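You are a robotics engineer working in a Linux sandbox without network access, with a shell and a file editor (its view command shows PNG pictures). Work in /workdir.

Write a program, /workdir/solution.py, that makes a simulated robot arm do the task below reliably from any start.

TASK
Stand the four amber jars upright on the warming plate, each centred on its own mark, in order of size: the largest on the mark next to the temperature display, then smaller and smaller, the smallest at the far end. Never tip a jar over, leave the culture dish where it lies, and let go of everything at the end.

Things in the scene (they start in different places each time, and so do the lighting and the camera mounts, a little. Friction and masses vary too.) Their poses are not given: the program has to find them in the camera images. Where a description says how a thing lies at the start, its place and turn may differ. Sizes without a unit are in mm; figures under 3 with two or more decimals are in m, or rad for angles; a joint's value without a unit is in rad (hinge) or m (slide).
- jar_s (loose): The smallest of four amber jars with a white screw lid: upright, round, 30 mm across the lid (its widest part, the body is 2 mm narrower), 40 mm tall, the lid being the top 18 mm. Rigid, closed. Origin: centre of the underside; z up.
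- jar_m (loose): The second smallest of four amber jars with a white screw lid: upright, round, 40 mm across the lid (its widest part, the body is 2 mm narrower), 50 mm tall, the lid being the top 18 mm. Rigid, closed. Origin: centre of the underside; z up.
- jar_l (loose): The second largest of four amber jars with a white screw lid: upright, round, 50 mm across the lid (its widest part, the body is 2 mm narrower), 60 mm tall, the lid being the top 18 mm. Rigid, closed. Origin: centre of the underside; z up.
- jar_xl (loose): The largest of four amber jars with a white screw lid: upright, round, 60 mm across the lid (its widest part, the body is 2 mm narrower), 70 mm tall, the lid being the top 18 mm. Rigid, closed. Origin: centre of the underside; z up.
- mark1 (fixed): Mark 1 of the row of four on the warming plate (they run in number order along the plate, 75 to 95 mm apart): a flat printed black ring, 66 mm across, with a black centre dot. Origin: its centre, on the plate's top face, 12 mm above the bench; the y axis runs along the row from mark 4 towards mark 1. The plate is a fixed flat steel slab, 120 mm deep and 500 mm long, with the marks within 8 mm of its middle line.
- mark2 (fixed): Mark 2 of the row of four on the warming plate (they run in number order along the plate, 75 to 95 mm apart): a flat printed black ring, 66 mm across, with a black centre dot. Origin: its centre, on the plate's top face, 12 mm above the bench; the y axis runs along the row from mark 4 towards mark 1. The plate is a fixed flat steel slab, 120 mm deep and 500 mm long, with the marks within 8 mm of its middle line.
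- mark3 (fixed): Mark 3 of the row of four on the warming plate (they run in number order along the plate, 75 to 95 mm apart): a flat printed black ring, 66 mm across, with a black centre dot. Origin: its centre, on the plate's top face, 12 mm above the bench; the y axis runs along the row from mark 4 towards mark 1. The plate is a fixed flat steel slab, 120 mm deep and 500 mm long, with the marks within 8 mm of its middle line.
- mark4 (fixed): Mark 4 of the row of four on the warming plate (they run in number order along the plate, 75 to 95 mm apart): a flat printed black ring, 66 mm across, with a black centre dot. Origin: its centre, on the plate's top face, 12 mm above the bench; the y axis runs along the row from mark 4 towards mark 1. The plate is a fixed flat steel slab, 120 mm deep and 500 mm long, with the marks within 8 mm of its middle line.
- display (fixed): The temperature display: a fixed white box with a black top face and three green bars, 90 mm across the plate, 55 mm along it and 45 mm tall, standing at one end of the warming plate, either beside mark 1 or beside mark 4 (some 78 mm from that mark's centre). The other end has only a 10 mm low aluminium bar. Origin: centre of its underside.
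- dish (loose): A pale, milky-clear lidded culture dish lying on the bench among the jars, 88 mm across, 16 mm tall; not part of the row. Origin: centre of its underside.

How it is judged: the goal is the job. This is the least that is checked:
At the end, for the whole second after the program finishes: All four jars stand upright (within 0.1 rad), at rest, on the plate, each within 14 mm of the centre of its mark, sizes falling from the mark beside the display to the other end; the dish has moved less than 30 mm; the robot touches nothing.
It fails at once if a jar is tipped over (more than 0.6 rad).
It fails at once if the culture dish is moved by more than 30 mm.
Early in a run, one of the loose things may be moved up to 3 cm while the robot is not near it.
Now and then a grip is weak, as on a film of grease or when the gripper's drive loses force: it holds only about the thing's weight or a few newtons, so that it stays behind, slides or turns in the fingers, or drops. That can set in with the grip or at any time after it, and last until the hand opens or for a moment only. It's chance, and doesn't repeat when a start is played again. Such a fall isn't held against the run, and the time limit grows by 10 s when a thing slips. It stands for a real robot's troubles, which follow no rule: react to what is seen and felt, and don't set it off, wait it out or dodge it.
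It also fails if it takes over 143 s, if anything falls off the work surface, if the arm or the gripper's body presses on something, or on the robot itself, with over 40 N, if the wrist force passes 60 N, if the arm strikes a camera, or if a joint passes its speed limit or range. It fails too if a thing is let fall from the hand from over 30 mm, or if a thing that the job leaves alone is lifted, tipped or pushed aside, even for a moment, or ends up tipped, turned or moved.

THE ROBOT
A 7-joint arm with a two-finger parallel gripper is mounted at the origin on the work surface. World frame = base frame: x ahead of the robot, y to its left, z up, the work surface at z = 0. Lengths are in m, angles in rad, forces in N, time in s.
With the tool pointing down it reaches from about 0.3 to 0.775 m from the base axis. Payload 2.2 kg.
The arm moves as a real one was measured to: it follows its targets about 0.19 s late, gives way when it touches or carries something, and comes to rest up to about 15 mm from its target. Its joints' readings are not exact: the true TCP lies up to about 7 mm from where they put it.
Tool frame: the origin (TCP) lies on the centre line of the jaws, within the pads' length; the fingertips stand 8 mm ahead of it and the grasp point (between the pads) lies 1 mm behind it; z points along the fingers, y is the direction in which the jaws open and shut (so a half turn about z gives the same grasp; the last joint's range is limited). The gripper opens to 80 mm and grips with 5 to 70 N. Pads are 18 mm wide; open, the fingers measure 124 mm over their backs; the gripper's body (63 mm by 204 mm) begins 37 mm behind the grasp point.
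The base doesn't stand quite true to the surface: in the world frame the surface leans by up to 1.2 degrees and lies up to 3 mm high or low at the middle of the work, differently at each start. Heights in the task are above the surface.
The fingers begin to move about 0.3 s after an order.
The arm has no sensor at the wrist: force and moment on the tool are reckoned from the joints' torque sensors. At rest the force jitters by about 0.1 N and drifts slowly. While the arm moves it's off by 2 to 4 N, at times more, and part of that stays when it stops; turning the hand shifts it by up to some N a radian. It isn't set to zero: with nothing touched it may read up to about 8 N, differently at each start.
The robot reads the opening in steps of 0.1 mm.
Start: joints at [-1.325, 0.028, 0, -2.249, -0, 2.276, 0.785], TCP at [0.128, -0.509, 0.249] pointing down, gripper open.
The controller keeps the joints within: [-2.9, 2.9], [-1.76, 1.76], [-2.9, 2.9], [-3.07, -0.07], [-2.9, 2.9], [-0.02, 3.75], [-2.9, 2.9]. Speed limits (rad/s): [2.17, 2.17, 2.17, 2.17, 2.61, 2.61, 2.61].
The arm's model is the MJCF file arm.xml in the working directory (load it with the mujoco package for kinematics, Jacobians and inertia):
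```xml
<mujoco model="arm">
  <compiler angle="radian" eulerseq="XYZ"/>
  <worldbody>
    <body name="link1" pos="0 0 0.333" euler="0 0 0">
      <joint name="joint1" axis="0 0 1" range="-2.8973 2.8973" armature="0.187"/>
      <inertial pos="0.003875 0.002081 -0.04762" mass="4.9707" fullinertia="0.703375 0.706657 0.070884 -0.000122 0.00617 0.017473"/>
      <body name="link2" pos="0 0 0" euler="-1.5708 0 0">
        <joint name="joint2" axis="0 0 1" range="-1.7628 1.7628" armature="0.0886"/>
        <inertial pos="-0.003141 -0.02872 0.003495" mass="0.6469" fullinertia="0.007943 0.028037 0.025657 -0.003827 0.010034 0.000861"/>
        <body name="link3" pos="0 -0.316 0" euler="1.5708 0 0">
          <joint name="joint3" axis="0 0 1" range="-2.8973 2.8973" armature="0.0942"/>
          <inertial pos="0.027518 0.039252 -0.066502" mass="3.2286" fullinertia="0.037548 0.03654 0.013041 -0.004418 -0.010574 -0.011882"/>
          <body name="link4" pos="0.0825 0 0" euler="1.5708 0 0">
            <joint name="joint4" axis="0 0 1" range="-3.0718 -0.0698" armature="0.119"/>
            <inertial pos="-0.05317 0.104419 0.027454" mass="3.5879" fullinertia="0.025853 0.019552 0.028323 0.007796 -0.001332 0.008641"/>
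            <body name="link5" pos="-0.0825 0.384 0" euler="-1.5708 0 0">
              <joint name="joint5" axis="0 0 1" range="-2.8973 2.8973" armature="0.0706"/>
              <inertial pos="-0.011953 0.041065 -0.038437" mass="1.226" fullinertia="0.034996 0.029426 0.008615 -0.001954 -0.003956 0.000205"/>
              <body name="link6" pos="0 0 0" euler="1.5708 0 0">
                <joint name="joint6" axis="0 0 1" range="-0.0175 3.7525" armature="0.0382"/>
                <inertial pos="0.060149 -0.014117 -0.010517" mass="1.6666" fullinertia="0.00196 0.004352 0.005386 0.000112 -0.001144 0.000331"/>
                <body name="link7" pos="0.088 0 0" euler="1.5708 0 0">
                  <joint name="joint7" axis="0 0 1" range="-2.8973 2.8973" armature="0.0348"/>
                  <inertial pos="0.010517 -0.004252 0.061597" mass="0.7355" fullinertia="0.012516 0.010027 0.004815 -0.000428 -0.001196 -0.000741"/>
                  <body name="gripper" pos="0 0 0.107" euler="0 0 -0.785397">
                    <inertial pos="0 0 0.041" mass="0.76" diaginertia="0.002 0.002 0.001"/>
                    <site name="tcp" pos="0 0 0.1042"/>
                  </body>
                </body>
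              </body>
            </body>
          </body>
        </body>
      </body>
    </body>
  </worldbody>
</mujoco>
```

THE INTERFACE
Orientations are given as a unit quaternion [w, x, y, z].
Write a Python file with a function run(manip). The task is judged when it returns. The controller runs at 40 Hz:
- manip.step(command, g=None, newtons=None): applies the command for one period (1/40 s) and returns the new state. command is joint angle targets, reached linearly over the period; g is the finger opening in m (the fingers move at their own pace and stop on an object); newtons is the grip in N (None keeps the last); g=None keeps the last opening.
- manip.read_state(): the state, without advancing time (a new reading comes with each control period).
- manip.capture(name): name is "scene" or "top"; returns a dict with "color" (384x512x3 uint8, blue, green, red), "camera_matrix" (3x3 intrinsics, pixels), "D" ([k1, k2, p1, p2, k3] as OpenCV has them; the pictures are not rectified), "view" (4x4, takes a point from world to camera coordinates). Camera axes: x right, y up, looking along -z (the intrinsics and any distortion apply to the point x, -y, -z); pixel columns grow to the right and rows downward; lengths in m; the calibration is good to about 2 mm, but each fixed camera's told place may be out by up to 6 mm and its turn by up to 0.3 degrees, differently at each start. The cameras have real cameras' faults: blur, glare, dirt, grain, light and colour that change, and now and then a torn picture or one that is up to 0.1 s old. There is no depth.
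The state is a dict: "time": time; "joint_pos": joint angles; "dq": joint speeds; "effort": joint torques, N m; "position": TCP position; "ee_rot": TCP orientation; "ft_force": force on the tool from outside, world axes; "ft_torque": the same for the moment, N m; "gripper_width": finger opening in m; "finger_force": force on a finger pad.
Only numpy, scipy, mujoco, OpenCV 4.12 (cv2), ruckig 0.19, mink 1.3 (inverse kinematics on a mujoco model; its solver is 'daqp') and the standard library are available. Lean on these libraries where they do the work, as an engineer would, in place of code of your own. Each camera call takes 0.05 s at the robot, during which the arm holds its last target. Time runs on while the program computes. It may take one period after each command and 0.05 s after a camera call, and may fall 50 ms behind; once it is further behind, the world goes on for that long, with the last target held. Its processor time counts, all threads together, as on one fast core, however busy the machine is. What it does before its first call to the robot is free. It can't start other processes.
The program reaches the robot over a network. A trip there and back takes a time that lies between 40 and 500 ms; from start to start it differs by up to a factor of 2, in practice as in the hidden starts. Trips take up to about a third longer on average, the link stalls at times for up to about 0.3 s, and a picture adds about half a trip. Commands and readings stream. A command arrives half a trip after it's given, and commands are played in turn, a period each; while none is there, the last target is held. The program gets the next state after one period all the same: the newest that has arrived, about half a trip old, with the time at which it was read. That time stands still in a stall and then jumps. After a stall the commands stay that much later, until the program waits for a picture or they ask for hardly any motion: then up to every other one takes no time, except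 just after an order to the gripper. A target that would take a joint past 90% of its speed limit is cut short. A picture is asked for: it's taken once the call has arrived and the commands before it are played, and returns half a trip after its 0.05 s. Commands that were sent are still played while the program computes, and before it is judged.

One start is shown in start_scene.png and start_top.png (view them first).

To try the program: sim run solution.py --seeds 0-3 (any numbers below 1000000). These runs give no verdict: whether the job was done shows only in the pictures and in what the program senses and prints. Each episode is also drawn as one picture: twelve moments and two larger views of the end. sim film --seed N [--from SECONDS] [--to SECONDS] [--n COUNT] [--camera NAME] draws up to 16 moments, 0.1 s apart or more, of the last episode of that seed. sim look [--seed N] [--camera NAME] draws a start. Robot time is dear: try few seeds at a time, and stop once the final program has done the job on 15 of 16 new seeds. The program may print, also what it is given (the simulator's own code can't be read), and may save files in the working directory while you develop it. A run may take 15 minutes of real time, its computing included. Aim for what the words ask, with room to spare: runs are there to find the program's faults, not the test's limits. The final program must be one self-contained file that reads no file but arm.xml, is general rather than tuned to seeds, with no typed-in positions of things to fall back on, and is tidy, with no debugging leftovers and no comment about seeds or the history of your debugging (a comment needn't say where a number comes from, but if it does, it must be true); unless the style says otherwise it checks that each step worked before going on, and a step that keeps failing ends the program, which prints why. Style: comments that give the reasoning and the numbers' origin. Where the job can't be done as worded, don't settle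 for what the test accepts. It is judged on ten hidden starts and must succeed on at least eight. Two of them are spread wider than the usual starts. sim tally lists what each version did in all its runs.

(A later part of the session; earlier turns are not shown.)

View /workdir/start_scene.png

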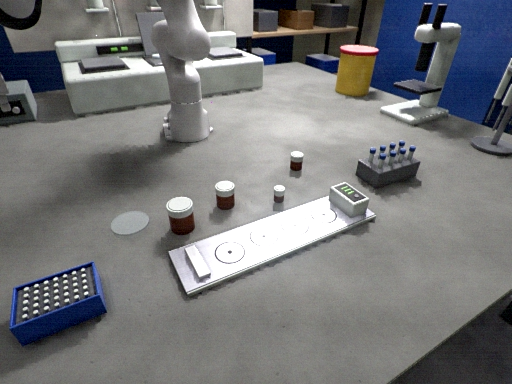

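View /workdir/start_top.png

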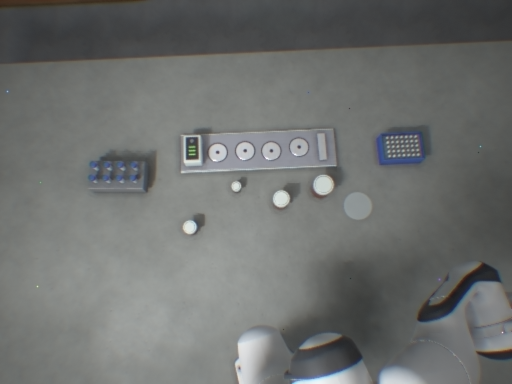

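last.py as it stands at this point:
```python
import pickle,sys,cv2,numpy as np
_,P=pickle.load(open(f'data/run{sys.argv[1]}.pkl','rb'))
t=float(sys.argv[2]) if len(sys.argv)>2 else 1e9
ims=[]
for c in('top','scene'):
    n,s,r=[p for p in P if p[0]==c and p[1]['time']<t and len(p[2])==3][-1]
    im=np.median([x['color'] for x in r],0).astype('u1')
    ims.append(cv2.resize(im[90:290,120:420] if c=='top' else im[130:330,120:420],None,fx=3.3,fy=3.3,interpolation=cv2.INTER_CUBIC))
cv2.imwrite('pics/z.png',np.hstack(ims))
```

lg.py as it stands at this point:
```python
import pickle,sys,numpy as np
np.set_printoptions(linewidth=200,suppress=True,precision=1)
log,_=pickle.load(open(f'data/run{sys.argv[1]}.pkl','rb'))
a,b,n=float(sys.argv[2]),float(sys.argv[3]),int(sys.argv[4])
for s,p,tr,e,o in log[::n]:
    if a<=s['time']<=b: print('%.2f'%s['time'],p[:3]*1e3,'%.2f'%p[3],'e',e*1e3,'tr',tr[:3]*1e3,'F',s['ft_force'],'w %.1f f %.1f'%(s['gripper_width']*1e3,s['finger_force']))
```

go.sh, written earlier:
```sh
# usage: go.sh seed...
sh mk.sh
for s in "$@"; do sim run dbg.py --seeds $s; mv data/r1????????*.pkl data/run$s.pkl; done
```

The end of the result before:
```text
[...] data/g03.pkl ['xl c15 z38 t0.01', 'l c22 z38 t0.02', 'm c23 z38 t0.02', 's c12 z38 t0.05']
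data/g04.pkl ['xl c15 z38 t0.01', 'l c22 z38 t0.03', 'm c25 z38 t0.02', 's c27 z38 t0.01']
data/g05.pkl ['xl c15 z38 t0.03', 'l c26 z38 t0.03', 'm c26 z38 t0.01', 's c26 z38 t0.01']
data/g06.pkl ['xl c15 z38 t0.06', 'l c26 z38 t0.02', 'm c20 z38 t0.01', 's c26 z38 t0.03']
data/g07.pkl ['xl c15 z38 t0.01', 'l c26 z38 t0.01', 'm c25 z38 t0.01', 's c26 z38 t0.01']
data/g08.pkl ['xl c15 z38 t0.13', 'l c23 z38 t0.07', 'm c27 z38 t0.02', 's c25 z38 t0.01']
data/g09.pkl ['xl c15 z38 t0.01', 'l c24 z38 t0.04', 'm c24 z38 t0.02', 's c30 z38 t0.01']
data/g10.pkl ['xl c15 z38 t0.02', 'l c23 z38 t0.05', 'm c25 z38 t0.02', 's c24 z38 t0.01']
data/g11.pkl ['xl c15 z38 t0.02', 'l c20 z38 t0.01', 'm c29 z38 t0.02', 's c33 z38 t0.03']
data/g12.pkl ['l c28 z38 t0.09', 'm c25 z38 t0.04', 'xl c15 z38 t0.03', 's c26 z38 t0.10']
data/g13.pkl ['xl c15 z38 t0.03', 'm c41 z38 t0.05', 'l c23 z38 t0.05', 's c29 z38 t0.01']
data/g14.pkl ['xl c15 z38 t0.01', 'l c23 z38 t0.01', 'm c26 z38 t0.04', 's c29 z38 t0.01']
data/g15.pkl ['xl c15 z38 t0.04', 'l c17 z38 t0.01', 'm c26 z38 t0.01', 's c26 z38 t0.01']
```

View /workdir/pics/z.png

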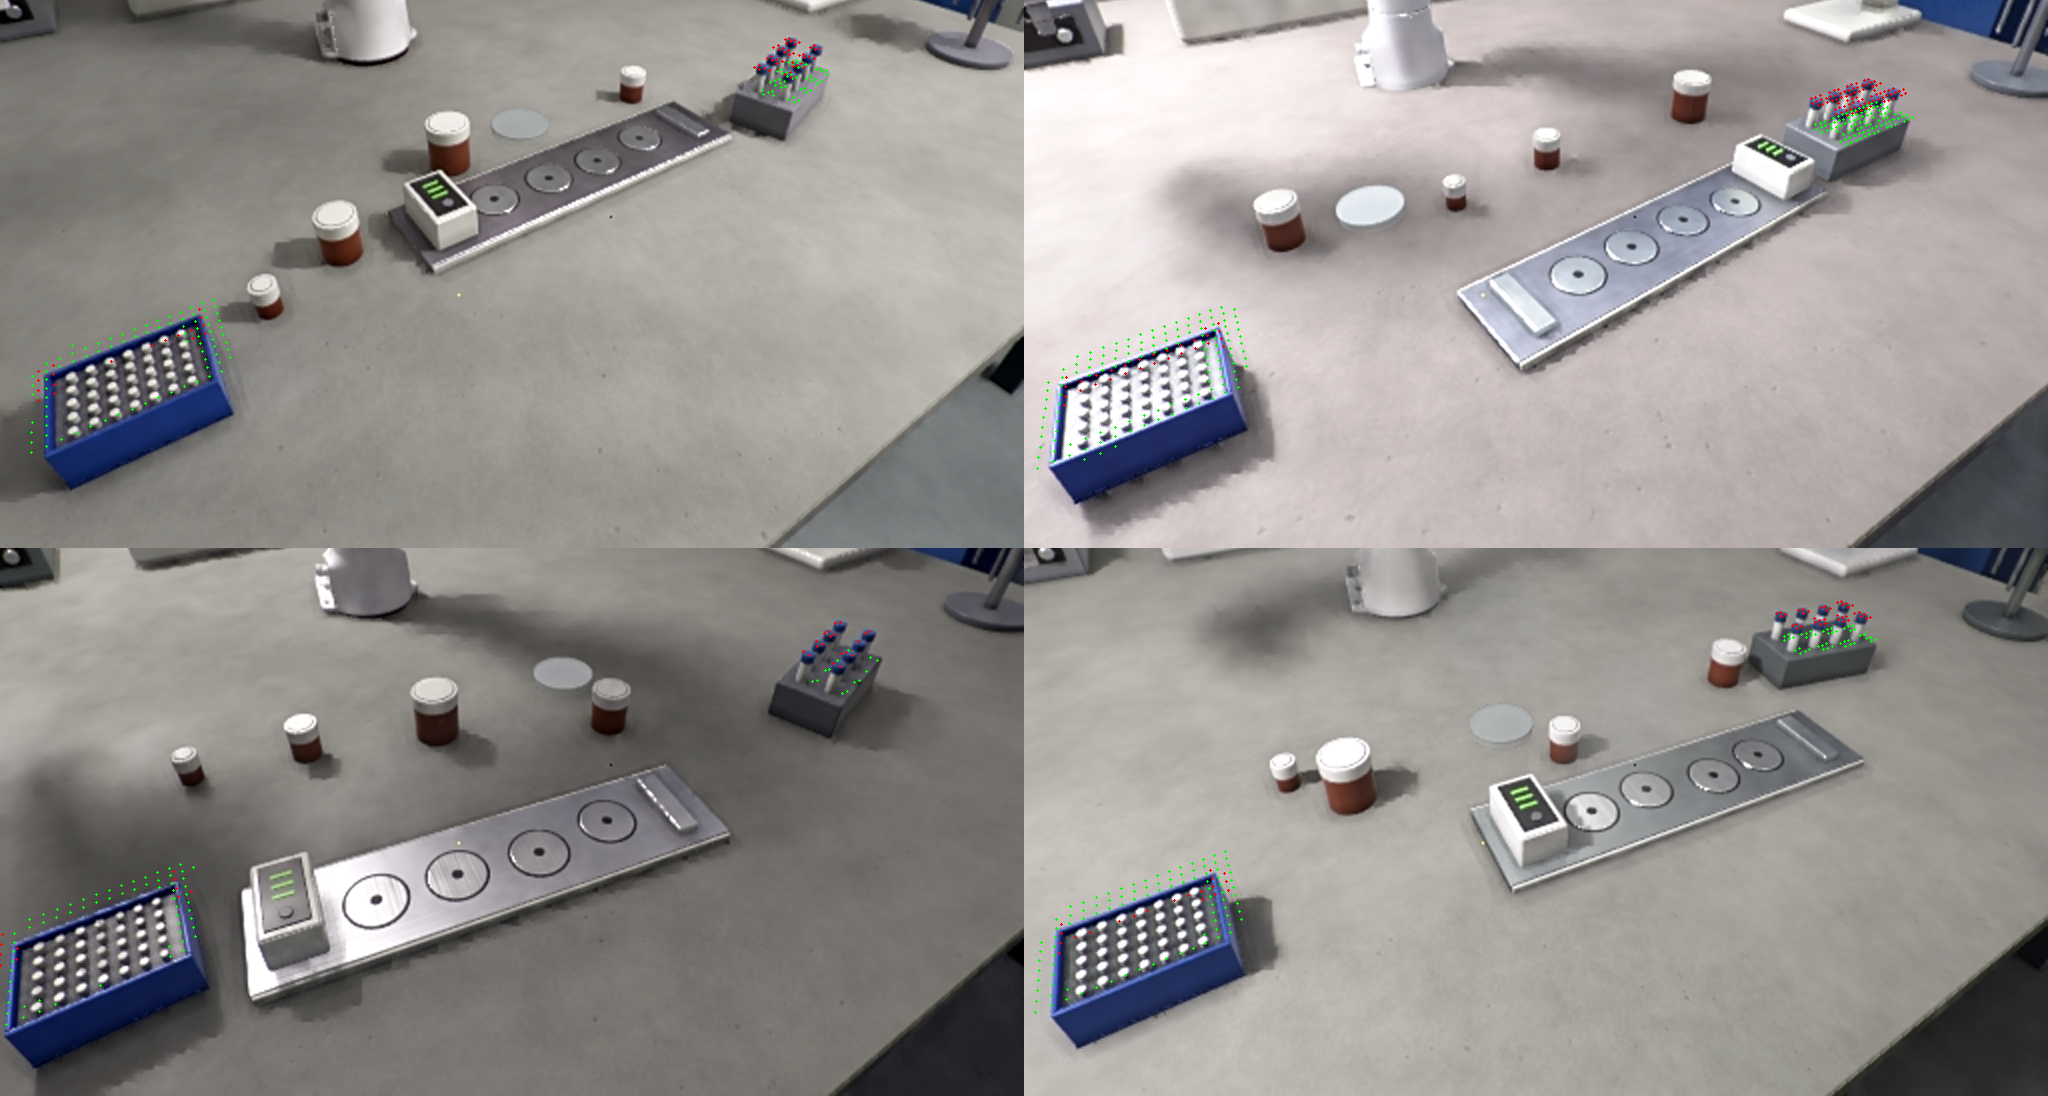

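```bash
cd /workdir; sh go.sh 6 100 101 102 103 | grep -v -e '^1 run' -e printed:
```

```text
seed 6: ran (90.48 s, 1.68 s of it while the program computed)
  peaks (forces smoothed over 0.04 s; joint_speed as a share of its limit): {'wrist_N': 7.12, 'joint_speed': 0.48}
              touch 37.4 above limit, err [-0.8  0.1 -1.1] w 9.9
      14.7 s  cal pads 3 misfit [ 0.6 -0.3 -0.3  0.2  0.  -0.1  0.1] arm [-3.1  1.1 -3.4 -1.1  0.4 -0.8] maxprior 1.1
      17.4 s    plan jar_xl at [579.8 328.6] yaw 1.70->1.57 clear 15 foot 38 dish [435.6 -94.4]
              touch 17.4 above limit, err [-1.1  0.3 -1.1] w 59.5
      36.6 s  jar_xl: seen 0.8 mm from its mark
      36.6 s    plan jar_l at [ 502.2 -182.8] yaw 2.36->1.70 clear 26 foot 38 dish [435.6 -94.4]
              touch 17.8 above limit, err [-1.9 -1.  -1.1] w 49.4
      53.1 s  jar_l: seen 0.4 mm from its mark
      53.1 s    plan jar_m at [418.2  55.9] yaw 2.09->1.44 clear 20 foot 38 dish [435.6 -94.4]
              touch 16.5 above limit, err [-1.4 -0.5 -1.1] w 39.3
      70.3 s  jar_m: seen 2.5 mm from its mark
      70.3 s    plan jar_s at [455.8 169.5] yaw 2.09->2.09 clear 26 foot 38 dish [435.6 -95. ]
              touch 16.4 above limit, err [-0.9  0.4 -1.1] w 29.4
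      88.8 s  jar_s: seen 1.6 mm from its mark
      88.8 s  done; distances from the marks, largest jar first: 0.6, 0.3, 2.5, 1.6 mm
    {'jar_xl': array([0.5, 0.5]), 'jar_l': array([0.3, 0.1]), 'jar_m': array([0.5, 2.4]), 'jar_s': array([-0.5,  1.5])}
seed 6 drawn, picture: /workdir/pics/film_24_6.png
seed 100: stopped at 79.75 s: the program stopped with an error, or used up its computing time (79.75 s, 1.09 s of it while the program computed)
  peaks (forces smoothed over 0.04 s; joint_speed as a share of its limit): {'wrist_N': 8.52, 'joint_speed': 0.52}
    Traceback (most recent call last):
      File "/workdir/dbg.py", line 1103, in run
        job.run()
        ~~~~~~~^^
      File "/workdir/dbg.py", line 1067, in run
        self.look()
        ~~~~~~~~~^^
      File "/workdir/dbg.py", line 873, in look
        self.update(picture_of(self.arm.capture("top")), picture_of(self.arm.capture("scene")), learn)
        ~~~~~~~~~~~^^^^^^^^^^^^^^^^^^^^^^^^^^^^^^^^^^^^^^^^^^^^^^^^^^^^^^^^^^^^^^^^^^^^^^^^^^^^^^^^^^^
      File "/workdir/dbg.py", line 857, in update
        found = find_jars(cal, top, scene, self.plate, reach, self.racks, self.jars)
      File "/workdir/dbg.py", line 410, in find_jars
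        blobs = cal.scene.project(at_height(peaks(overhead(cal.scene, amber, 0.02), 8, 0.08), 0.02))
      File "/workdir/dbg.py", line 77, in project
        return pixels.reshape(np.shape(points)[:-1] + (2,))
               ^^^^^^^^^^^^^^
    AttributeError: 'NoneType' object has no attribute 'reshape'
              touch 35.4 above limit, err [-0.7 -0.1 -1.1] w 9.9
      14.9 s  cal pads 3 misfit [ 0.4 -0.5 -0.2 -0.2 -0.   0.7  0.1] arm [-3.2 -0.8 -1.6  1.7  0.7 -0.8] maxprior 1.2
      17.4 s    plan jar_xl at [431.9 -65.9] yaw -0.65->-1.57 clear 15 foot 38 dish [ 319.1 -252.4]
              touch 17.9 above limit, err [-0.6 -0.6 -1.4] w 59.5
      35.5 s  jar_xl: seen 1.1 mm from its mark
      35.5 s    plan jar_l at [ 421.4 -208.1] yaw -1.83->-1.83 clear 25 foot 38 dish [ 318.5 -252.4]
      45.0 s  jar_l: it slipped out of the fingers on lifting; seen 312.1 mm from its mark
      45.0 s    plan jar_l at [ 422.4 -208.4] yaw -1.83->-1.83 clear 26 foot 38 dish [ 318.5 -252.4]
              touch 17.7 above limit, err [-2.  -1.  -1.1] w 49.4
      60.5 s  jar_l: seen 0.5 mm from its mark
      60.5 s    plan jar_m at [518.9  95.4] yaw -0.26->-1.70 clear 24 foot 38 dish [ 318.7 -252.6]
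              touch 18.6 above limit, err [-1.1  0.5 -1.2] w 39.5
    {'jar_xl': array([-0.4,  0.4]), 'jar_l': array([-0.5,  0.2]), 'jar_m': array([0., 0.]), 'jar_s': array([-268.2,  385.6])}
seed 100 drawn, picture: /workdir/pics/film_25_100.png
seed 101: ran (88.28 s, 1.65 s of it while the program computed)
  peaks (forces smoothed over 0.04 s; joint_speed as a share of its limit): {'wrist_N': 11.03, 'joint_speed': 0.43}
              touch 35.9 above limit, err [-0.2  0.1 -1.3] w 9.9
      15.5 s  cal pads 3 misfit [ 0.5 -0.1 -0.3  0.1 -0.1  0.1  0.1] arm [-3.6  1.7 -2.1 -0.2  0.6 -0.8] maxprior 2.4
      17.9 s    plan jar_xl at [ 484.  -280.1] yaw -0.26->-1.44 clear 15 foot 38 dish [443.1 172.6]
              touch 19.6 above limit, err [-0.9 -0.9 -1.4] w 59.5
      35.6 s  jar_xl: seen 3.3 mm from its mark
      35.6 s    plan jar_l at [533.3 228.7] yaw -1.05->-1.05 clear 25 foot 38 dish [443.1 172.6]
              touch 17.7 above limit, err [-1.4 -0.3 -1.1] w 49.5
      54.0 s  jar_l: seen 2.0 mm from its mark
      54.0 s    plan jar_m at [521.7 -34.9] yaw -1.05->-1.31 clear 28 foot 38 dish [443.1 172.6]
              touch 24.1 above limit, err [-1.3  0.6 -1. ] w 39.3
      70.3 s  jar_m: seen 1.0 mm from its mark
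      70.3 s    plan jar_s at [528.3 -94. ] yaw -0.92->-1.31 clear 28 foot 38 dish [443.1 172.6]
              touch 18.2 above limit, err [-0.4  0.4 -1.2] w 29.4
      86.6 s  jar_s: seen 2.0 mm from its mark
      86.6 s  done; distances from the marks, largest jar first: 3.7, 2.4, 1.0, 2.0 mm
    {'jar_xl': array([-3.7,  0.2]), 'jar_l': array([-1.5,  1.8]), 'jar_m': array([-0.3,  1. ]), 'jar_s': array([-0.8,  1.8])}
seed 101 drawn, picture: /workdir/pics/film_26_101.png
seed 102: ran (97.35 s, 1.95 s of it while the program computed)
  peaks (forces smoothed over 0.04 s; joint_speed as a share of its limit): {'wrist_N': 9.2, 'joint_speed': 0.46}
              touch 34.2 above limit, err [-1.   0.  -1.1] w 9.9
      14.9 s  cal pads 3 misfit [ 0.4  0.8  0.2 -0.5 -0.4  0.1  0.1] arm [-3.6  0.7 -0.8  0.2 -1.4 -1.1] maxprior 1.2
      17.2 s    plan jar_xl at [ 421.5 -272.7] yaw -0.39->-1.44 clear 15 foot 38 dish [474.7 -31.9]
      27.2 s  jar_xl: it slipped out of the fingers on lifting; seen 228.1 mm from its mark
      27.2 s    plan jar_xl at [ 421.3 -273.2] yaw -0.39->-1.44 clear 15 foot 38 dish [474.1 -31.8]
              touch 18.1 above limit, err [-0.6  0.9 -1.3] w 59.5
      43.0 s  jar_xl: seen 1.5 mm from its mark
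      43.0 s    plan jar_m at [536.2 127. ] yaw -0.79->-0.79 clear 45 foot 38 dish [474.7 -31.9]
              touch 17.9 above limit, err [-1.4  0.2 -1.1] w 39.5
      60.2 s  jar_m: seen 0.7 mm from its mark
      60.2 s    plan jar_l at [536.  289.2] yaw -1.18->-1.44 clear 25 foot 38 dish [474.7 -31.9]
              touch 17.7 above limit, err [-1.4  0.4 -1.1] w 49.4
      78.6 s  jar_l: seen 1.0 mm from its mark
      78.6 s    plan jar_s at [ 374.2 -189.7] yaw -0.65->-1.18 clear 27 foot 38 dish [474.7 -31.9]
              touch 17.7 above limit, err [-1.6 -1.  -1.1] w 29.4
      95.7 s  jar_s: seen 1.5 mm from its mark
      95.7 s  done; distances from the marks, largest jar first: 1.0, 1.1, 0.7, 1.5 mm
    {'jar_xl': array([0.4, 0.9]), 'jar_l': array([0.9, 0.7]), 'jar_m': array([-0.5,  0.4]), 'jar_s': array([1.2, 1. ])}
seed 102 drawn, picture: /workdir/pics/film_27_102.png
seed 103: ran (88.06 s, 1.68 s of it while the program computed)
  peaks (forces smoothed over 0.04 s; joint_speed as a share of its limit): {'wrist_N': 6.84, 'joint_speed': 0.49}
              touch 35.7 above limit, err [-0.6 -0.1 -1.1] w 9.9
      15.1 s  cal pads 3 misfit [ 0.1 -0.6  0.2  0.4 -0.3  0.1  0.1] arm [-4.8  0.  -2.1 -0.7 -0.7 -0.7] maxprior 1.7
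      17.5 s    plan jar_xl at [452.7 -97.8] yaw -0.65->-1.31 clear 15 foot 38 dish [458.1  -1.3]
              touch 18.4 above limit, err [-1.6  0.9 -1.1] w 59.5
      34.3 s  jar_xl: seen 0.9 mm from its mark
      34.3 s    plan jar_l at [388.9 221.2] yaw -0.92->-1.18 clear 27 foot 38 dish [458.1  -1.3]
              touch 18.0 above limit, err [-1.5  0.2 -1.1] w 49.5
      52.4 s  jar_l: seen 2.7 mm from its mark
      52.4 s    plan jar_m at [ 475.4 -198.6] yaw -0.65->-1.44 clear 20 foot 38 dish [458.1  -1.3]
              touch 18.0 above limit, err [-1.5 -0.9 -1. ] w 39.5
      67.7 s  jar_m: seen 1.0 mm from its mark
      67.7 s    plan jar_s at [518.8 346.5] yaw 1.05->1.44 clear 27 foot 38 dish [458.1  -1.3]
              touch 19.0 above limit, err [-2.4 -0.6 -1.2] w 29.4
      86.4 s  jar_s: seen 1.0 mm from its mark
      86.4 s  done; distances from the marks, largest jar first: 0.9, 2.7, 0.7, 1.0 mm
    {'jar_xl': array([-0.8,  0.3]), 'jar_l': array([-1.9,  1.9]), 'jar_m': array([-0.4,  0.6]), 'jar_s': array([0.1, 1. ])}
seed 103 drawn, picture: /workdir/pics/film_28_103.png
```

```bash
cd /workdir; python last.py 100; python lg.py 100 40 42.5 3;python lg.py 102 22 24 3; python lg.py 101 59 64.5 6
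```

View /workdir/pics/z.png

```text
40.08 [ 425.  -208.8   52.2] -1.83 e [-0.5  0.  -0.1  1.4  1.8 -0.8] tr [-1.7 -4.1 -0. ] F [ 1.  -3.3 -2.5] w 76.0 f 0.0
40.14 [ 425.  -208.8   52.2] -1.83 e [-0.5  0.  -0.1  1.5  1.8 -0.8] tr [-1.7 -4.1 -0. ] F [ 1.  -3.4 -2.7] w 74.3 f 0.0
40.22 [ 425.  -208.8   52.2] -1.83 e [-0.5  0.  -0.1  1.4  1.8 -0.8] tr [-1.7 -4.1 -0. ] F [ 1.1 -3.4 -2.7] w 68.3 f 0.0
40.29 [ 425.  -208.8   52.2] -1.83 e [-0.5  0.  -0.1  1.4  1.8 -0.8] tr [-1.7 -4.1 -0. ] F [ 1.1 -3.4 -2.7] w 61.1 f 0.0
40.37 [ 425.  -208.8   52.2] -1.83 e [-0.5  0.  -0.1  1.4  1.8 -0.8] tr [-1.7 -4.1 -0. ] F [ 1.  -3.5 -2.7] w 53.7 f 0.0
40.44 [ 425.  -208.8   52.2] -1.83 e [-0.5  0.1 -0.1  1.5  1.8 -0.8] tr [-1.7 -4.1 -0. ] F [ 0.7 -3.5 -2.2] w 49.4 f 30.0
40.52 [ 425.  -208.8   52.2] -1.83 e [-0.5  0.1 -0.1  1.5  1.8 -0.8] tr [-1.7 -4.1 -0. ] F [ 0.8 -3.5 -2.4] w 49.4 f 30.0
40.55 [ 425.  -208.8   52.2] -1.83 e [-0.5  0.1 -0.1  1.5  1.8 -0.8] tr [-1.7 -4.1 -0. ] F [ 0.8 -3.4 -2.4] w 49.4 f 30.0
40.55 [ 425.  -208.8   52.3] -1.83 e [-0.5  0.1  0.1  1.5  1.8 -0.8] tr [-1.6 -3.8 -0. ] F [ 0.8 -3.4 -2.4] w 49.4 f 30.0
40.74 [ 425.  -208.8   53.3] -1.83 e [-0.5  0.1  1.   1.5  1.8 -0.8] tr [-1.5 -3.5 -0. ] F [ 0.9 -3.6 -2.5] w 49.8 f 2.7
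40.82 [ 425.1 -208.8   56. ] -1.83 e [-0.5  0.1  3.7  1.4  1.8 -0.8] tr [-1.3 -3.2 -0. ] F [ 1.  -3.5 -2.4] w 49.8 f 2.7
40.90 [ 425.1 -208.8   60.5] -1.83 e [-0.5  0.1  8.2  1.5  1.8 -0.8] tr [-1.2 -2.9 -0. ] F [ 0.9 -3.5 -2.5] w 49.8 f 2.7
40.97 [ 425.1 -208.8   66.2] -1.83 e [-0.5  0.1 13.8  1.6  2.1 -0.8] tr [-1.1 -2.7 -0. ] F [ 0.8 -3.3 -3.2] w 49.8 f 2.7
41.04 [ 425.1 -208.8   72.2] -1.83 e [-0.6  0.2 18.2  1.3  1.4 -0.8] tr [-1.  -2.4 -0. ] F [ 2.2 -4.  -3.1] w 50.0 f 2.7
41.12 [ 425.2 -208.8   78.1] -1.83 e [-0.9  0.3 19.9  0.4 -0.2 -0.8] tr [-0.9 -2.2 -0. ] F [ 1.3 -4.4 -5. ] w 49.8 f 2.7
41.19 [ 425.2 -208.8   83.5] -1.83 e [-1.3  0.5 19.   0.2 -0.6 -0.8] tr [-0.8 -2.  -0. ] F [ 2.2 -4.2 -3.7] w 49.8 f 2.7
41.27 [ 425.2 -208.8   87.5] -1.83 e [-1.6  0.7 16.1  0.3 -0.4 -0.8] tr [-0.8 -1.8 -0. ] F [ 3.6 -4.3 -3.9] w 48.8 f 1.5
41.35 [ 425.2 -208.8   89.5] -1.83 e [-1.8  0.8 10.7  0.6  0.3 -0.7] tr [-0.7 -1.7 -0. ] F [ 3.6 -4.  -4.7] w 32.1 f 0.0
41.42 [ 425.2 -208.8   90.1] -1.83 e [-1.8  0.8  6.1  0.7  0.6 -0.7] tr [-0.6 -1.5 -0. ] F [ 2.4 -4.7 -3.4] w 18.9 f 0.0
41.50 [ 425.2 -208.8   90.2] -1.83 e [-1.7  0.8  1.4  0.7  0.6 -0.7] tr [-0.6 -1.4 -0. ] F [ 2.  -7.2 -2.5] w 4.3 f 0.0
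41.57 [ 425.2 -208.8   90.3] -1.83 e [-1.6  0.7 -0.   0.6  0.5 -0.7] tr [-0.5 -1.3 -0. ] F [ 2.1 -5.9 -2.2] w 1.0 f 0.0
41.64 [ 425.2 -208.8   91.3] -1.83 e [-1.3  0.5  0.9  0.4 -0.  -0.7] tr [-0.5 -1.2 -0. ] F [ 2.5 -6.2 -2.3] w 0.4 f 0.0
41.73 [ 425.2 -208.8   94. ] -1.83 e [-0.8  0.3  3.9 -0.  -0.9 -0.7] tr [-0.4 -1.1 -0. ] F [ 2.9 -6.2 -1.7] w 0.4 f 0.0
41.80 [ 425.2 -208.8   98.7] -1.83 e [-0.7  0.3  8.6 -0.1 -1.  -0.7] tr [-0.5 -1.  -0. ] F [ 2.6 -6.1 -2. ] w 0.4 f 0.0
41.88 [ 425.2 -208.8  104.8] -1.83 e [-0.8  0.3 14.1 -0.1 -1.  -0.7] tr [-0.6 -1.  -0. ] F [ 3.3 -5.7 -2.2] w 0.4 f 0.0
41.91 [ 425.2 -208.8  111.5] -1.83 e [-0.8  0.3 19.9 -0.1 -1.1 -0.7] tr [-0.7 -0.9 -0. ] F [ 3.5 -5.1 -2.7] w 0.4 f 0.0
41.91 [ 425.2 -208.8  117.9] -1.83 e [-0.8  0.3 26.3 -0.1 -1.1 -0.7] tr [-0.7 -0.9 -0. ] F [ 3.5 -5.1 -2.7] w 0.4 f 0.0
42.10 [ 425.2 -208.8  123.1] -1.83 e [-1.5  0.6 18.1 -0.  -0.7 -0.8] tr [-0.8 -0.9 -0. ] F [ 2.  -5.  -3.2] w 0.4 f 0.0
42.17 [ 425.2 -208.8  126.4] -1.83 e [-1.8  0.7 14.2  0.6  0.7 -0.8] tr [-1.1 -0.8 -0. ] F [ 4.2 -4.1 -2.3] w 0.4 f 0.0
42.24 [ 425.2 -208.8  127.8] -1.83 e [-1.7  0.7 10.3  1.4  2.2 -0.8] tr [-1.3 -0.7 -0. ] F [ 3.3 -5.1 -2.7] w 0.4 f 0.0
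42.33 [ 425.2 -208.8  128.2] -1.83 e [-1.2  0.4  5.5  1.2  1.9 -0.8] tr [-1.6 -0.6 -0. ] F [ 3.6 -3.2 -3. ] w 0.4 f 0.0
42.40 [ 425.2 -208.9  128.2] -1.83 e [-0.9  0.2  2.2  0.8  1.1 -0.9] tr [-1.5 -0.5 -0. ] F [ 2.4 -4.4 -3.5] w 0.4 f 0.0
42.47 [ 424.8 -210.1  128.5] -1.84 e [-1.2 -1.1  1.   0.4  0.4 -3.6] tr [-1.4 -0.5 -0. ] F [ 1.9 -4.3 -4. ] w 0.4 f 0.0
22.02 [ 423.6 -275.9   56.4] -0.39 e [-0.3 -0.7 -1.1  0.5 -0.4  4.8] tr [-4.  -6.3  0. ] F [ 4.5 -2.3  0.3] w 80.1 f 0.0
22.09 [ 423.6 -275.9   56.4] -0.39 e [-0.4 -0.6 -0.2  0.5 -0.5  4.8] tr [-4.  -6.3  0. ] F [ 4.3 -2.  -0.3] w 80.1 f 0.0
22.17 [ 423.6 -275.9   56.4] -0.39 e [-0.7 -0.3 -0.4  0.9  0.1  4.9] tr [-4.  -6.3  0. ] F [ 4.5 -1.9  0.1] w 80.1 f 0.0
22.23 [ 423.6 -275.9   56.4] -0.39 e [-0.9 -0.1 -0.5  1.1  0.5  5. ] tr [-4.  -6.3  0. ] F [ 4.1 -2.3 -0.1] w 80.1 f 0.0
22.32 [ 423.6 -275.9   56.4] -0.39 e [-0.9 -0.  -0.6  1.2  0.6  5.1] tr [-4.  -6.3  0. ] F [ 4.1 -2.2 -0.3] w 80.1 f 0.0
22.35 [ 423.6 -275.9   56.4] -0.39 e [-0.9 -0.  -0.6  1.2  0.6  5.1] tr [-4.1 -6.3 -0. ] F [ 4.2 -2.2 -0.2] w 80.1 f 0.0
22.47 [ 423.6 -275.9   56.4] -0.39 e [-0.9  0.  -0.6  1.2  0.6  5.2] tr [-4.1 -6.3 -0. ] F [ 4.3 -2.2 -0.3] w 80.1 f 0.0
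22.54 [ 423.6 -275.9   56.4] -0.39 e [-0.9  0.  -0.6  1.2  0.6  5.1] tr [-4.1 -6.3 -0. ] F [ 4.3 -2.  -0.4] w 80.1 f 0.0
22.61 [ 423.6 -275.9   56.4] -0.39 e [-0.9  0.  -0.6  1.2  0.6  5. ] tr [-4.1 -6.3 -0. ] F [ 4.3 -2.  -0.5] w 80.1 f 0.0
22.69 [ 423.6 -275.9   56.4] -0.39 e [-0.9  0.  -0.6  1.2  0.6  5. ] tr [-4.1 -6.3 -0. ] F [ 4.4 -1.9 -0.4] w 80.1 f 0.0
22.77 [ 423.6 -275.9   56.4] -0.39 e [-0.9  0.  -0.6  1.2  0.6  4.9] tr [-4.1 -6.3 -0. ] F [ 4.5 -1.9 -0.4] w 79.6 f 0.0
22.84 [ 423.6 -275.9   56.4] -0.39 e [-0.9  0.  -0.6  1.2  0.6  4.9] tr [-4.1 -6.3 -0. ] F [ 4.4 -1.9 -0.5] w 74.6 f 0.0
22.92 [ 423.6 -275.9   56.4] -0.39 e [-0.9  0.  -0.6  1.2  0.6  4.9] tr [-4.1 -6.3 -0. ] F [ 4.3 -1.8 -0.4] w 67.5 f 0.0
22.99 [ 423.6 -275.9   56.4] -0.39 e [-0.9  0.  -0.6  1.2  0.6  4.9] tr [-4.1 -6.3 -0. ] F [ 3.2 -3.8  0.8] w 60.2 f 1.4
23.07 [ 423.6 -275.9   56.4] -0.39 e [-0.9  0.1 -0.6  1.3  0.7  4.9] tr [-4.1 -6.3 -0. ] F [ 4.3 -1.7 -0.2] w 59.5 f 30.0
23.14 [ 423.6 -275.9   56.4] -0.39 e [-0.9  0.1 -0.6  1.3  0.7  4.9] tr [-4.1 -6.3 -0. ] F [ 4.3 -1.7 -0.1] w 59.5 f 30.0
23.21 [ 423.6 -275.9   56.4] -0.39 e [-0.9  0.1 -0.6  1.3  0.7  4.9] tr [-4.1 -6.3 -0. ] F [ 4.4 -1.7 -0.2] w 59.6 f 14.5
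23.29 [ 423.6 -275.9   56.7] -0.39 e [-0.9  0.1 -0.2  1.3  0.7  4.9] tr [-3.8 -5.8 -0. ] F [ 4.5 -1.7 -0.2] w 59.8 f 9.7
23.37 [ 423.6 -275.9   58.2] -0.39 e [-0.9  0.1  1.2  1.3  0.7  4.9] tr [-3.4 -5.3 -0. ] F [ 4.4 -1.6 -0.2] w 59.8 f 9.6
23.44 [ 423.6 -276.    61.5] -0.39 e [-0.9  0.   4.5  1.3  0.7  4.9] tr [-3.1 -4.8 -0. ] F [ 4.2 -1.7 -0.1] w 59.8 f 9.6
23.51 [ 423.6 -276.    66.5] -0.39 e [-1.1  0.1  9.2  1.5  1.   4.6] tr [-2.9 -4.4 -0. ] F [ 4.6 -1.8 -1.7] w 59.8 f 9.6
23.59 [ 423.5 -276.1   72.4] -0.39 e [-1.2  0.  12.6  0.7 -0.2  3.6] tr [-2.6 -4.  -0. ] F [ 3.5 -2.6 -2.7] w 59.8 f 9.6
23.67 [ 423.5 -276.1   78.4] -0.39 e [-1.6  0.2 13.6  0.1 -1.   2.2] tr [-2.4 -3.7 -0. ] F [ 3.1 -2.3 -3. ] w 59.8 f 9.6
23.74 [ 423.4 -276.2   84.3] -0.39 e [-2.1  0.4 13.   0.2 -0.8  0.4] tr [-2.2 -3.3 -0. ] F [ 3.9 -3.2 -3.5] w 59.5 f 9.6
23.82 [ 423.4 -276.3   89.3] -0.39 e [-2.4  0.5 11.2  0.5 -0.3 -1.6] tr [-2. -3. -0.] F [ 4.3 -2.5 -1.1] w 53.1 f 0.0
23.89 [ 423.4 -276.3   92.6] -0.39 e [-2.6  0.6  7.9  1.1  0.6 -3.5] tr [-1.8 -2.8 -0. ] F [ 3.7 -4.  -1.3] w 38.2 f 0.0
23.96 [ 423.4 -276.3   94.1] -0.39 e [-2.6  0.6  4.2  1.4  1.1 -5. ] tr [-1.7 -2.5 -0. ] F [ 4.1 -3.1 -1.9] w 24.8 f 0.0
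59.08 [524.1 -36.4  41.1] -1.05 e [-0.7 -0.  -0.4  0.5  1.3 -0.8] tr [ 0.  -3.7 -0. ] F [ 2.3 -7.1 -0.8] w 51.1 f 0.0
59.23 [524.1 -36.4  41.1] -1.05 e [-0.7 -0.  -0.4  0.5  1.4 -0.8] tr [ 0.  -3.7 -0. ] F [ 1.8 -7.1  0. ] w 39.5 f 30.0
59.38 [524.1 -36.4  41.1] -1.05 e [-0.7 -0.  -0.4  0.5  1.4 -0.8] tr [ 0.  -3.7 -0. ] F [ 2.1 -6.9 -0.6] w 39.5 f 30.0
59.53 [524.1 -36.4  42.3] -1.05 e [-0.7 -0.   0.8  0.5  1.4 -0.8] tr [ 0. -3. -0.] F [ 2.  -6.9 -0.5] w 39.5 f 30.0
59.68 [523.9 -36.3  49.5] -1.05 e [-1.   0.1  7.7  0.5  1.8 -0.8] tr [ 0.  -2.5 -0. ] F [ 2.3 -6.9 -2.5] w 39.5 f 30.0
59.83 [523.6 -36.2  61.1] -1.05 e [-1.7  0.2 13.8  0.4 -0.3 -0.8] tr [ 0.  -2.1 -0. ] F [ 2.9 -7.6 -3.8] w 39.5 f 30.0
59.98 [523.3 -36.1  72.5] -1.05 e [-2.3  0.3 11.7  0.3 -0.7 -0.8] tr [ 0.  -1.8 -0. ] F [ 3.1 -6.3 -3.2] w 39.5 f 30.0
60.13 [523.2 -36.1  78.5] -1.05 e [-2.1  0.3  5.7  0.3 -0.6 -0.8] tr [ 0.  -1.5 -0. ] F [ 3.7 -7.1 -4.5] w 39.5 f 30.0
60.28 [523.2 -36.1  79.1] -1.05 e [-1.6  0.3  1.1  0.3 -0.9 -0.8] tr [ 0.  -1.2 -0. ] F [ 4.4 -7.7 -3.8] w 39.5 f 30.0
60.42 [523.2 -36.1  79.1] -1.05 e [-0.8  0.3  1.5  0.2 -2.4 -0.8] tr [ 0. -1. -0.] F [ 4.3 -8.1 -5. ] w 39.5 f 30.0
60.58 [523.8 -35.8  79.1] -1.05 e [ 0.   0.5  1.6  0.1 -2.7 -1.8] tr [ 0.  -0.8 -0. ] F [ 4.8 -8.2 -4.8] w 39.5 f 30.0
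60.73 [529.7 -33.8  79.3] -1.06 e [  5.8   2.1   1.7   0.1  -2.6 -10. ] tr [ 0.  -0.7 -0. ] F [ 4.7 -8.1 -4.9] w 39.5 f 30.0
60.88 [543.4 -31.9  79.6] -1.08 e [ 13.5   1.2   0.8   0.2  -1.3 -13.1] tr [ 0.  -0.6 -0. ] F [ 0.1 -8.8 -3.2] w 39.5 f 30.0
61.03 [563.7 -36.3  80.2] -1.11 e [ 18.3  -5.8   0.5   0.3  -0.2 -22. ] tr [ 0.  -0.5 -0. ] F [ 1.4 -7.7 -3.3] w 39.5 f 30.0
61.17 [587. -50.  81.] -1.15 e [ 21.2 -15.6   0.7   0.5   0.3 -30.6] tr [ 0.  -0.4 -0. ] F [ 2.8 -5.5 -2.2] w 39.5 f 30.0
61.33 [610.1 -67.6  81.7] -1.19 e [ 19.1 -16.5   0.8   0.6   0.6 -28.1] tr [ 0.  -0.3 -0. ] F [ 1.8 -5.7 -1.5] w 39.5 f 30.0
61.48 [633.5 -82.7  82.5] -1.24 e [ 21.  -12.8   0.8   0.6   0.5 -29.6] tr [ 0.  -0.3 -0. ] F [ 2.2 -4.8 -3.2] w 39.5 f 30.0
61.62 [654.8 -89.   83.1] -1.27 e [ 19.2  -4.3   0.5   0.7   0.4 -24.2] tr [ 0.  -0.2 -0. ] F [ 1.5 -7.  -2.6] w 39.5 f 30.0
61.78 [670.  -87.8  83.5] -1.30 e [ 12.3   1.8   0.3   0.3   0.3 -12.1] tr [ 0.  -0.2 -0. ] F [ 4.1 -5.6 -1.6] w 39.5 f 30.0
61.92 [677.4 -85.5  83.7] -1.31 e [ 6.6  2.4  0.4  0.1 -0.4 -2.7] tr [ 0.  -0.2 -0. ] F [ 2.9 -7.2 -1.5] w 39.5 f 30.0
62.08 [678.7 -85.   83.7] -1.31 e [ 1.2 -1.4  0.5  0.  -1.3  4.2] tr [ 0.  -0.1 -0. ] F [ 3.  -7.6 -3.1] w 39.5 f 30.0
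62.23 [678.7 -85.   83.7] -1.31 e [ 0.9 -2.2  0.5 -0.1 -2.   4.7] tr [ 0.  -0.1 -0. ] F [ 2.4 -7.5 -2.3] w 39.7 f 7.3
62.38 [678.7 -85.   83.7] -1.31 e [ 0.9 -2.2  0.6 -0.1 -2.1  4.7] tr [ 0.  -0.1 -0. ] F [ 2.4 -7.4 -2.5] w 39.3 f 30.0
62.53 [678.7 -85.   83.7] -1.31 e [ 0.9 -2.2  0.6 -0.1 -2.1  4.7] tr [ 0.3 -0.8  0.2] F [ 2.5 -7.3 -2.4] w 39.3 f 30.0
62.68 [678.7 -85.   83.7] -1.31 e [ 0.8 -2.2  0.6 -0.1 -2.   4.7] tr [ 0.5 -1.4  0.4] F [ 2.4 -7.4 -2.6] w 39.3 f 30.0
62.83 [678.7 -85.   83.7] -1.31 e [ 0.6 -2.2  0.3  0.  -1.4  4.7] tr [ 0.7 -2.1  0.5] F [ 2.3 -6.9 -2.6] w 39.3 f 30.0
62.98 [678.7 -85.   83.7] -1.31 e [ 0.3 -2.1  0.   0.1 -0.7  4.7] tr [ 0.9 -2.7  0.6] F [ 2.5 -6.6 -2.7] w 39.3 f 30.0
63.13 [678.7 -85.   83.7] -1.31 e [ 0.  -2.1 -0.1  0.2 -0.2  4.7] tr [ 0.9 -3.3  0.6] F [ 2.8 -6.5 -2.5] w 39.3 f 30.0
63.28 [678.7 -85.   83.7] -1.31 e [-0.1 -2.  -0.2  0.2  0.1  4.7] tr [ 0.9 -4.   0.5] F [ 2.7 -6.6 -2.6] w 39.3 f 30.0
63.43 [678.7 -85.   83.7] -1.31 e [-0.2 -1.8 -0.1  0.4  0.1  4.9] tr [ 0.9 -4.6  0.5] F [ 3.  -6.8 -3. ] w 39.3 f 30.0
63.58 [678.7 -85.   83.7] -1.31 e [-0.2 -1.4 -0.   0.8  0.1  5.4] tr [ 0.8 -5.1  0.5] F [ 3.6 -6.4 -3.2] w 39.3 f 30.0
63.73 [678.7 -85.   82. ] -1.31 e [-0.2 -1.  -1.6  1.2  0.   5.8] tr [ 0.7 -5.4  0.4] F [ 3.4 -6.7 -2.4] w 39.3 f 30.0
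63.88 [678.7 -85.   77.6] -1.31 e [ 0.1 -0.8 -4.4  1.2 -1.9  6.1] tr [ 0.7 -5.7  0.3] F [ 3.  -7.3 -2.5] w 39.3 f 30.0
64.03 [678.7 -85.   73.1] -1.31 e [ 0.2 -0.7 -4.   1.3 -2.3  6.2] tr [ 0.8 -5.9  0.3] F [ 4.  -7.  -1.5] w 39.3 f 30.0
64.18 [678.7 -85.   68.6] -1.31 e [ 0.  -0.5 -3.3  1.5 -0.9  6.5] tr [ 0.8 -6.1  0.2] F [ 2.9 -6.7 -1.3] w 39.3 f 30.0
64.33 [678.7 -85.   64.1] -1.31 e [-0.  -0.3 -3.6  1.6 -0.2  6.8] tr [ 0.8 -6.2  0.2] F [ 2.8 -6.3 -0.8] w 39.3 f 30.0
64.47 [678.7 -85.   59.6] -1.31 e [-0.2  0.  -4.   1.8  0.5  6.9] tr [ 0.8 -6.3  0.2] F [ 1.4 -6.2  6. ] w 39.3 f 30.0
```

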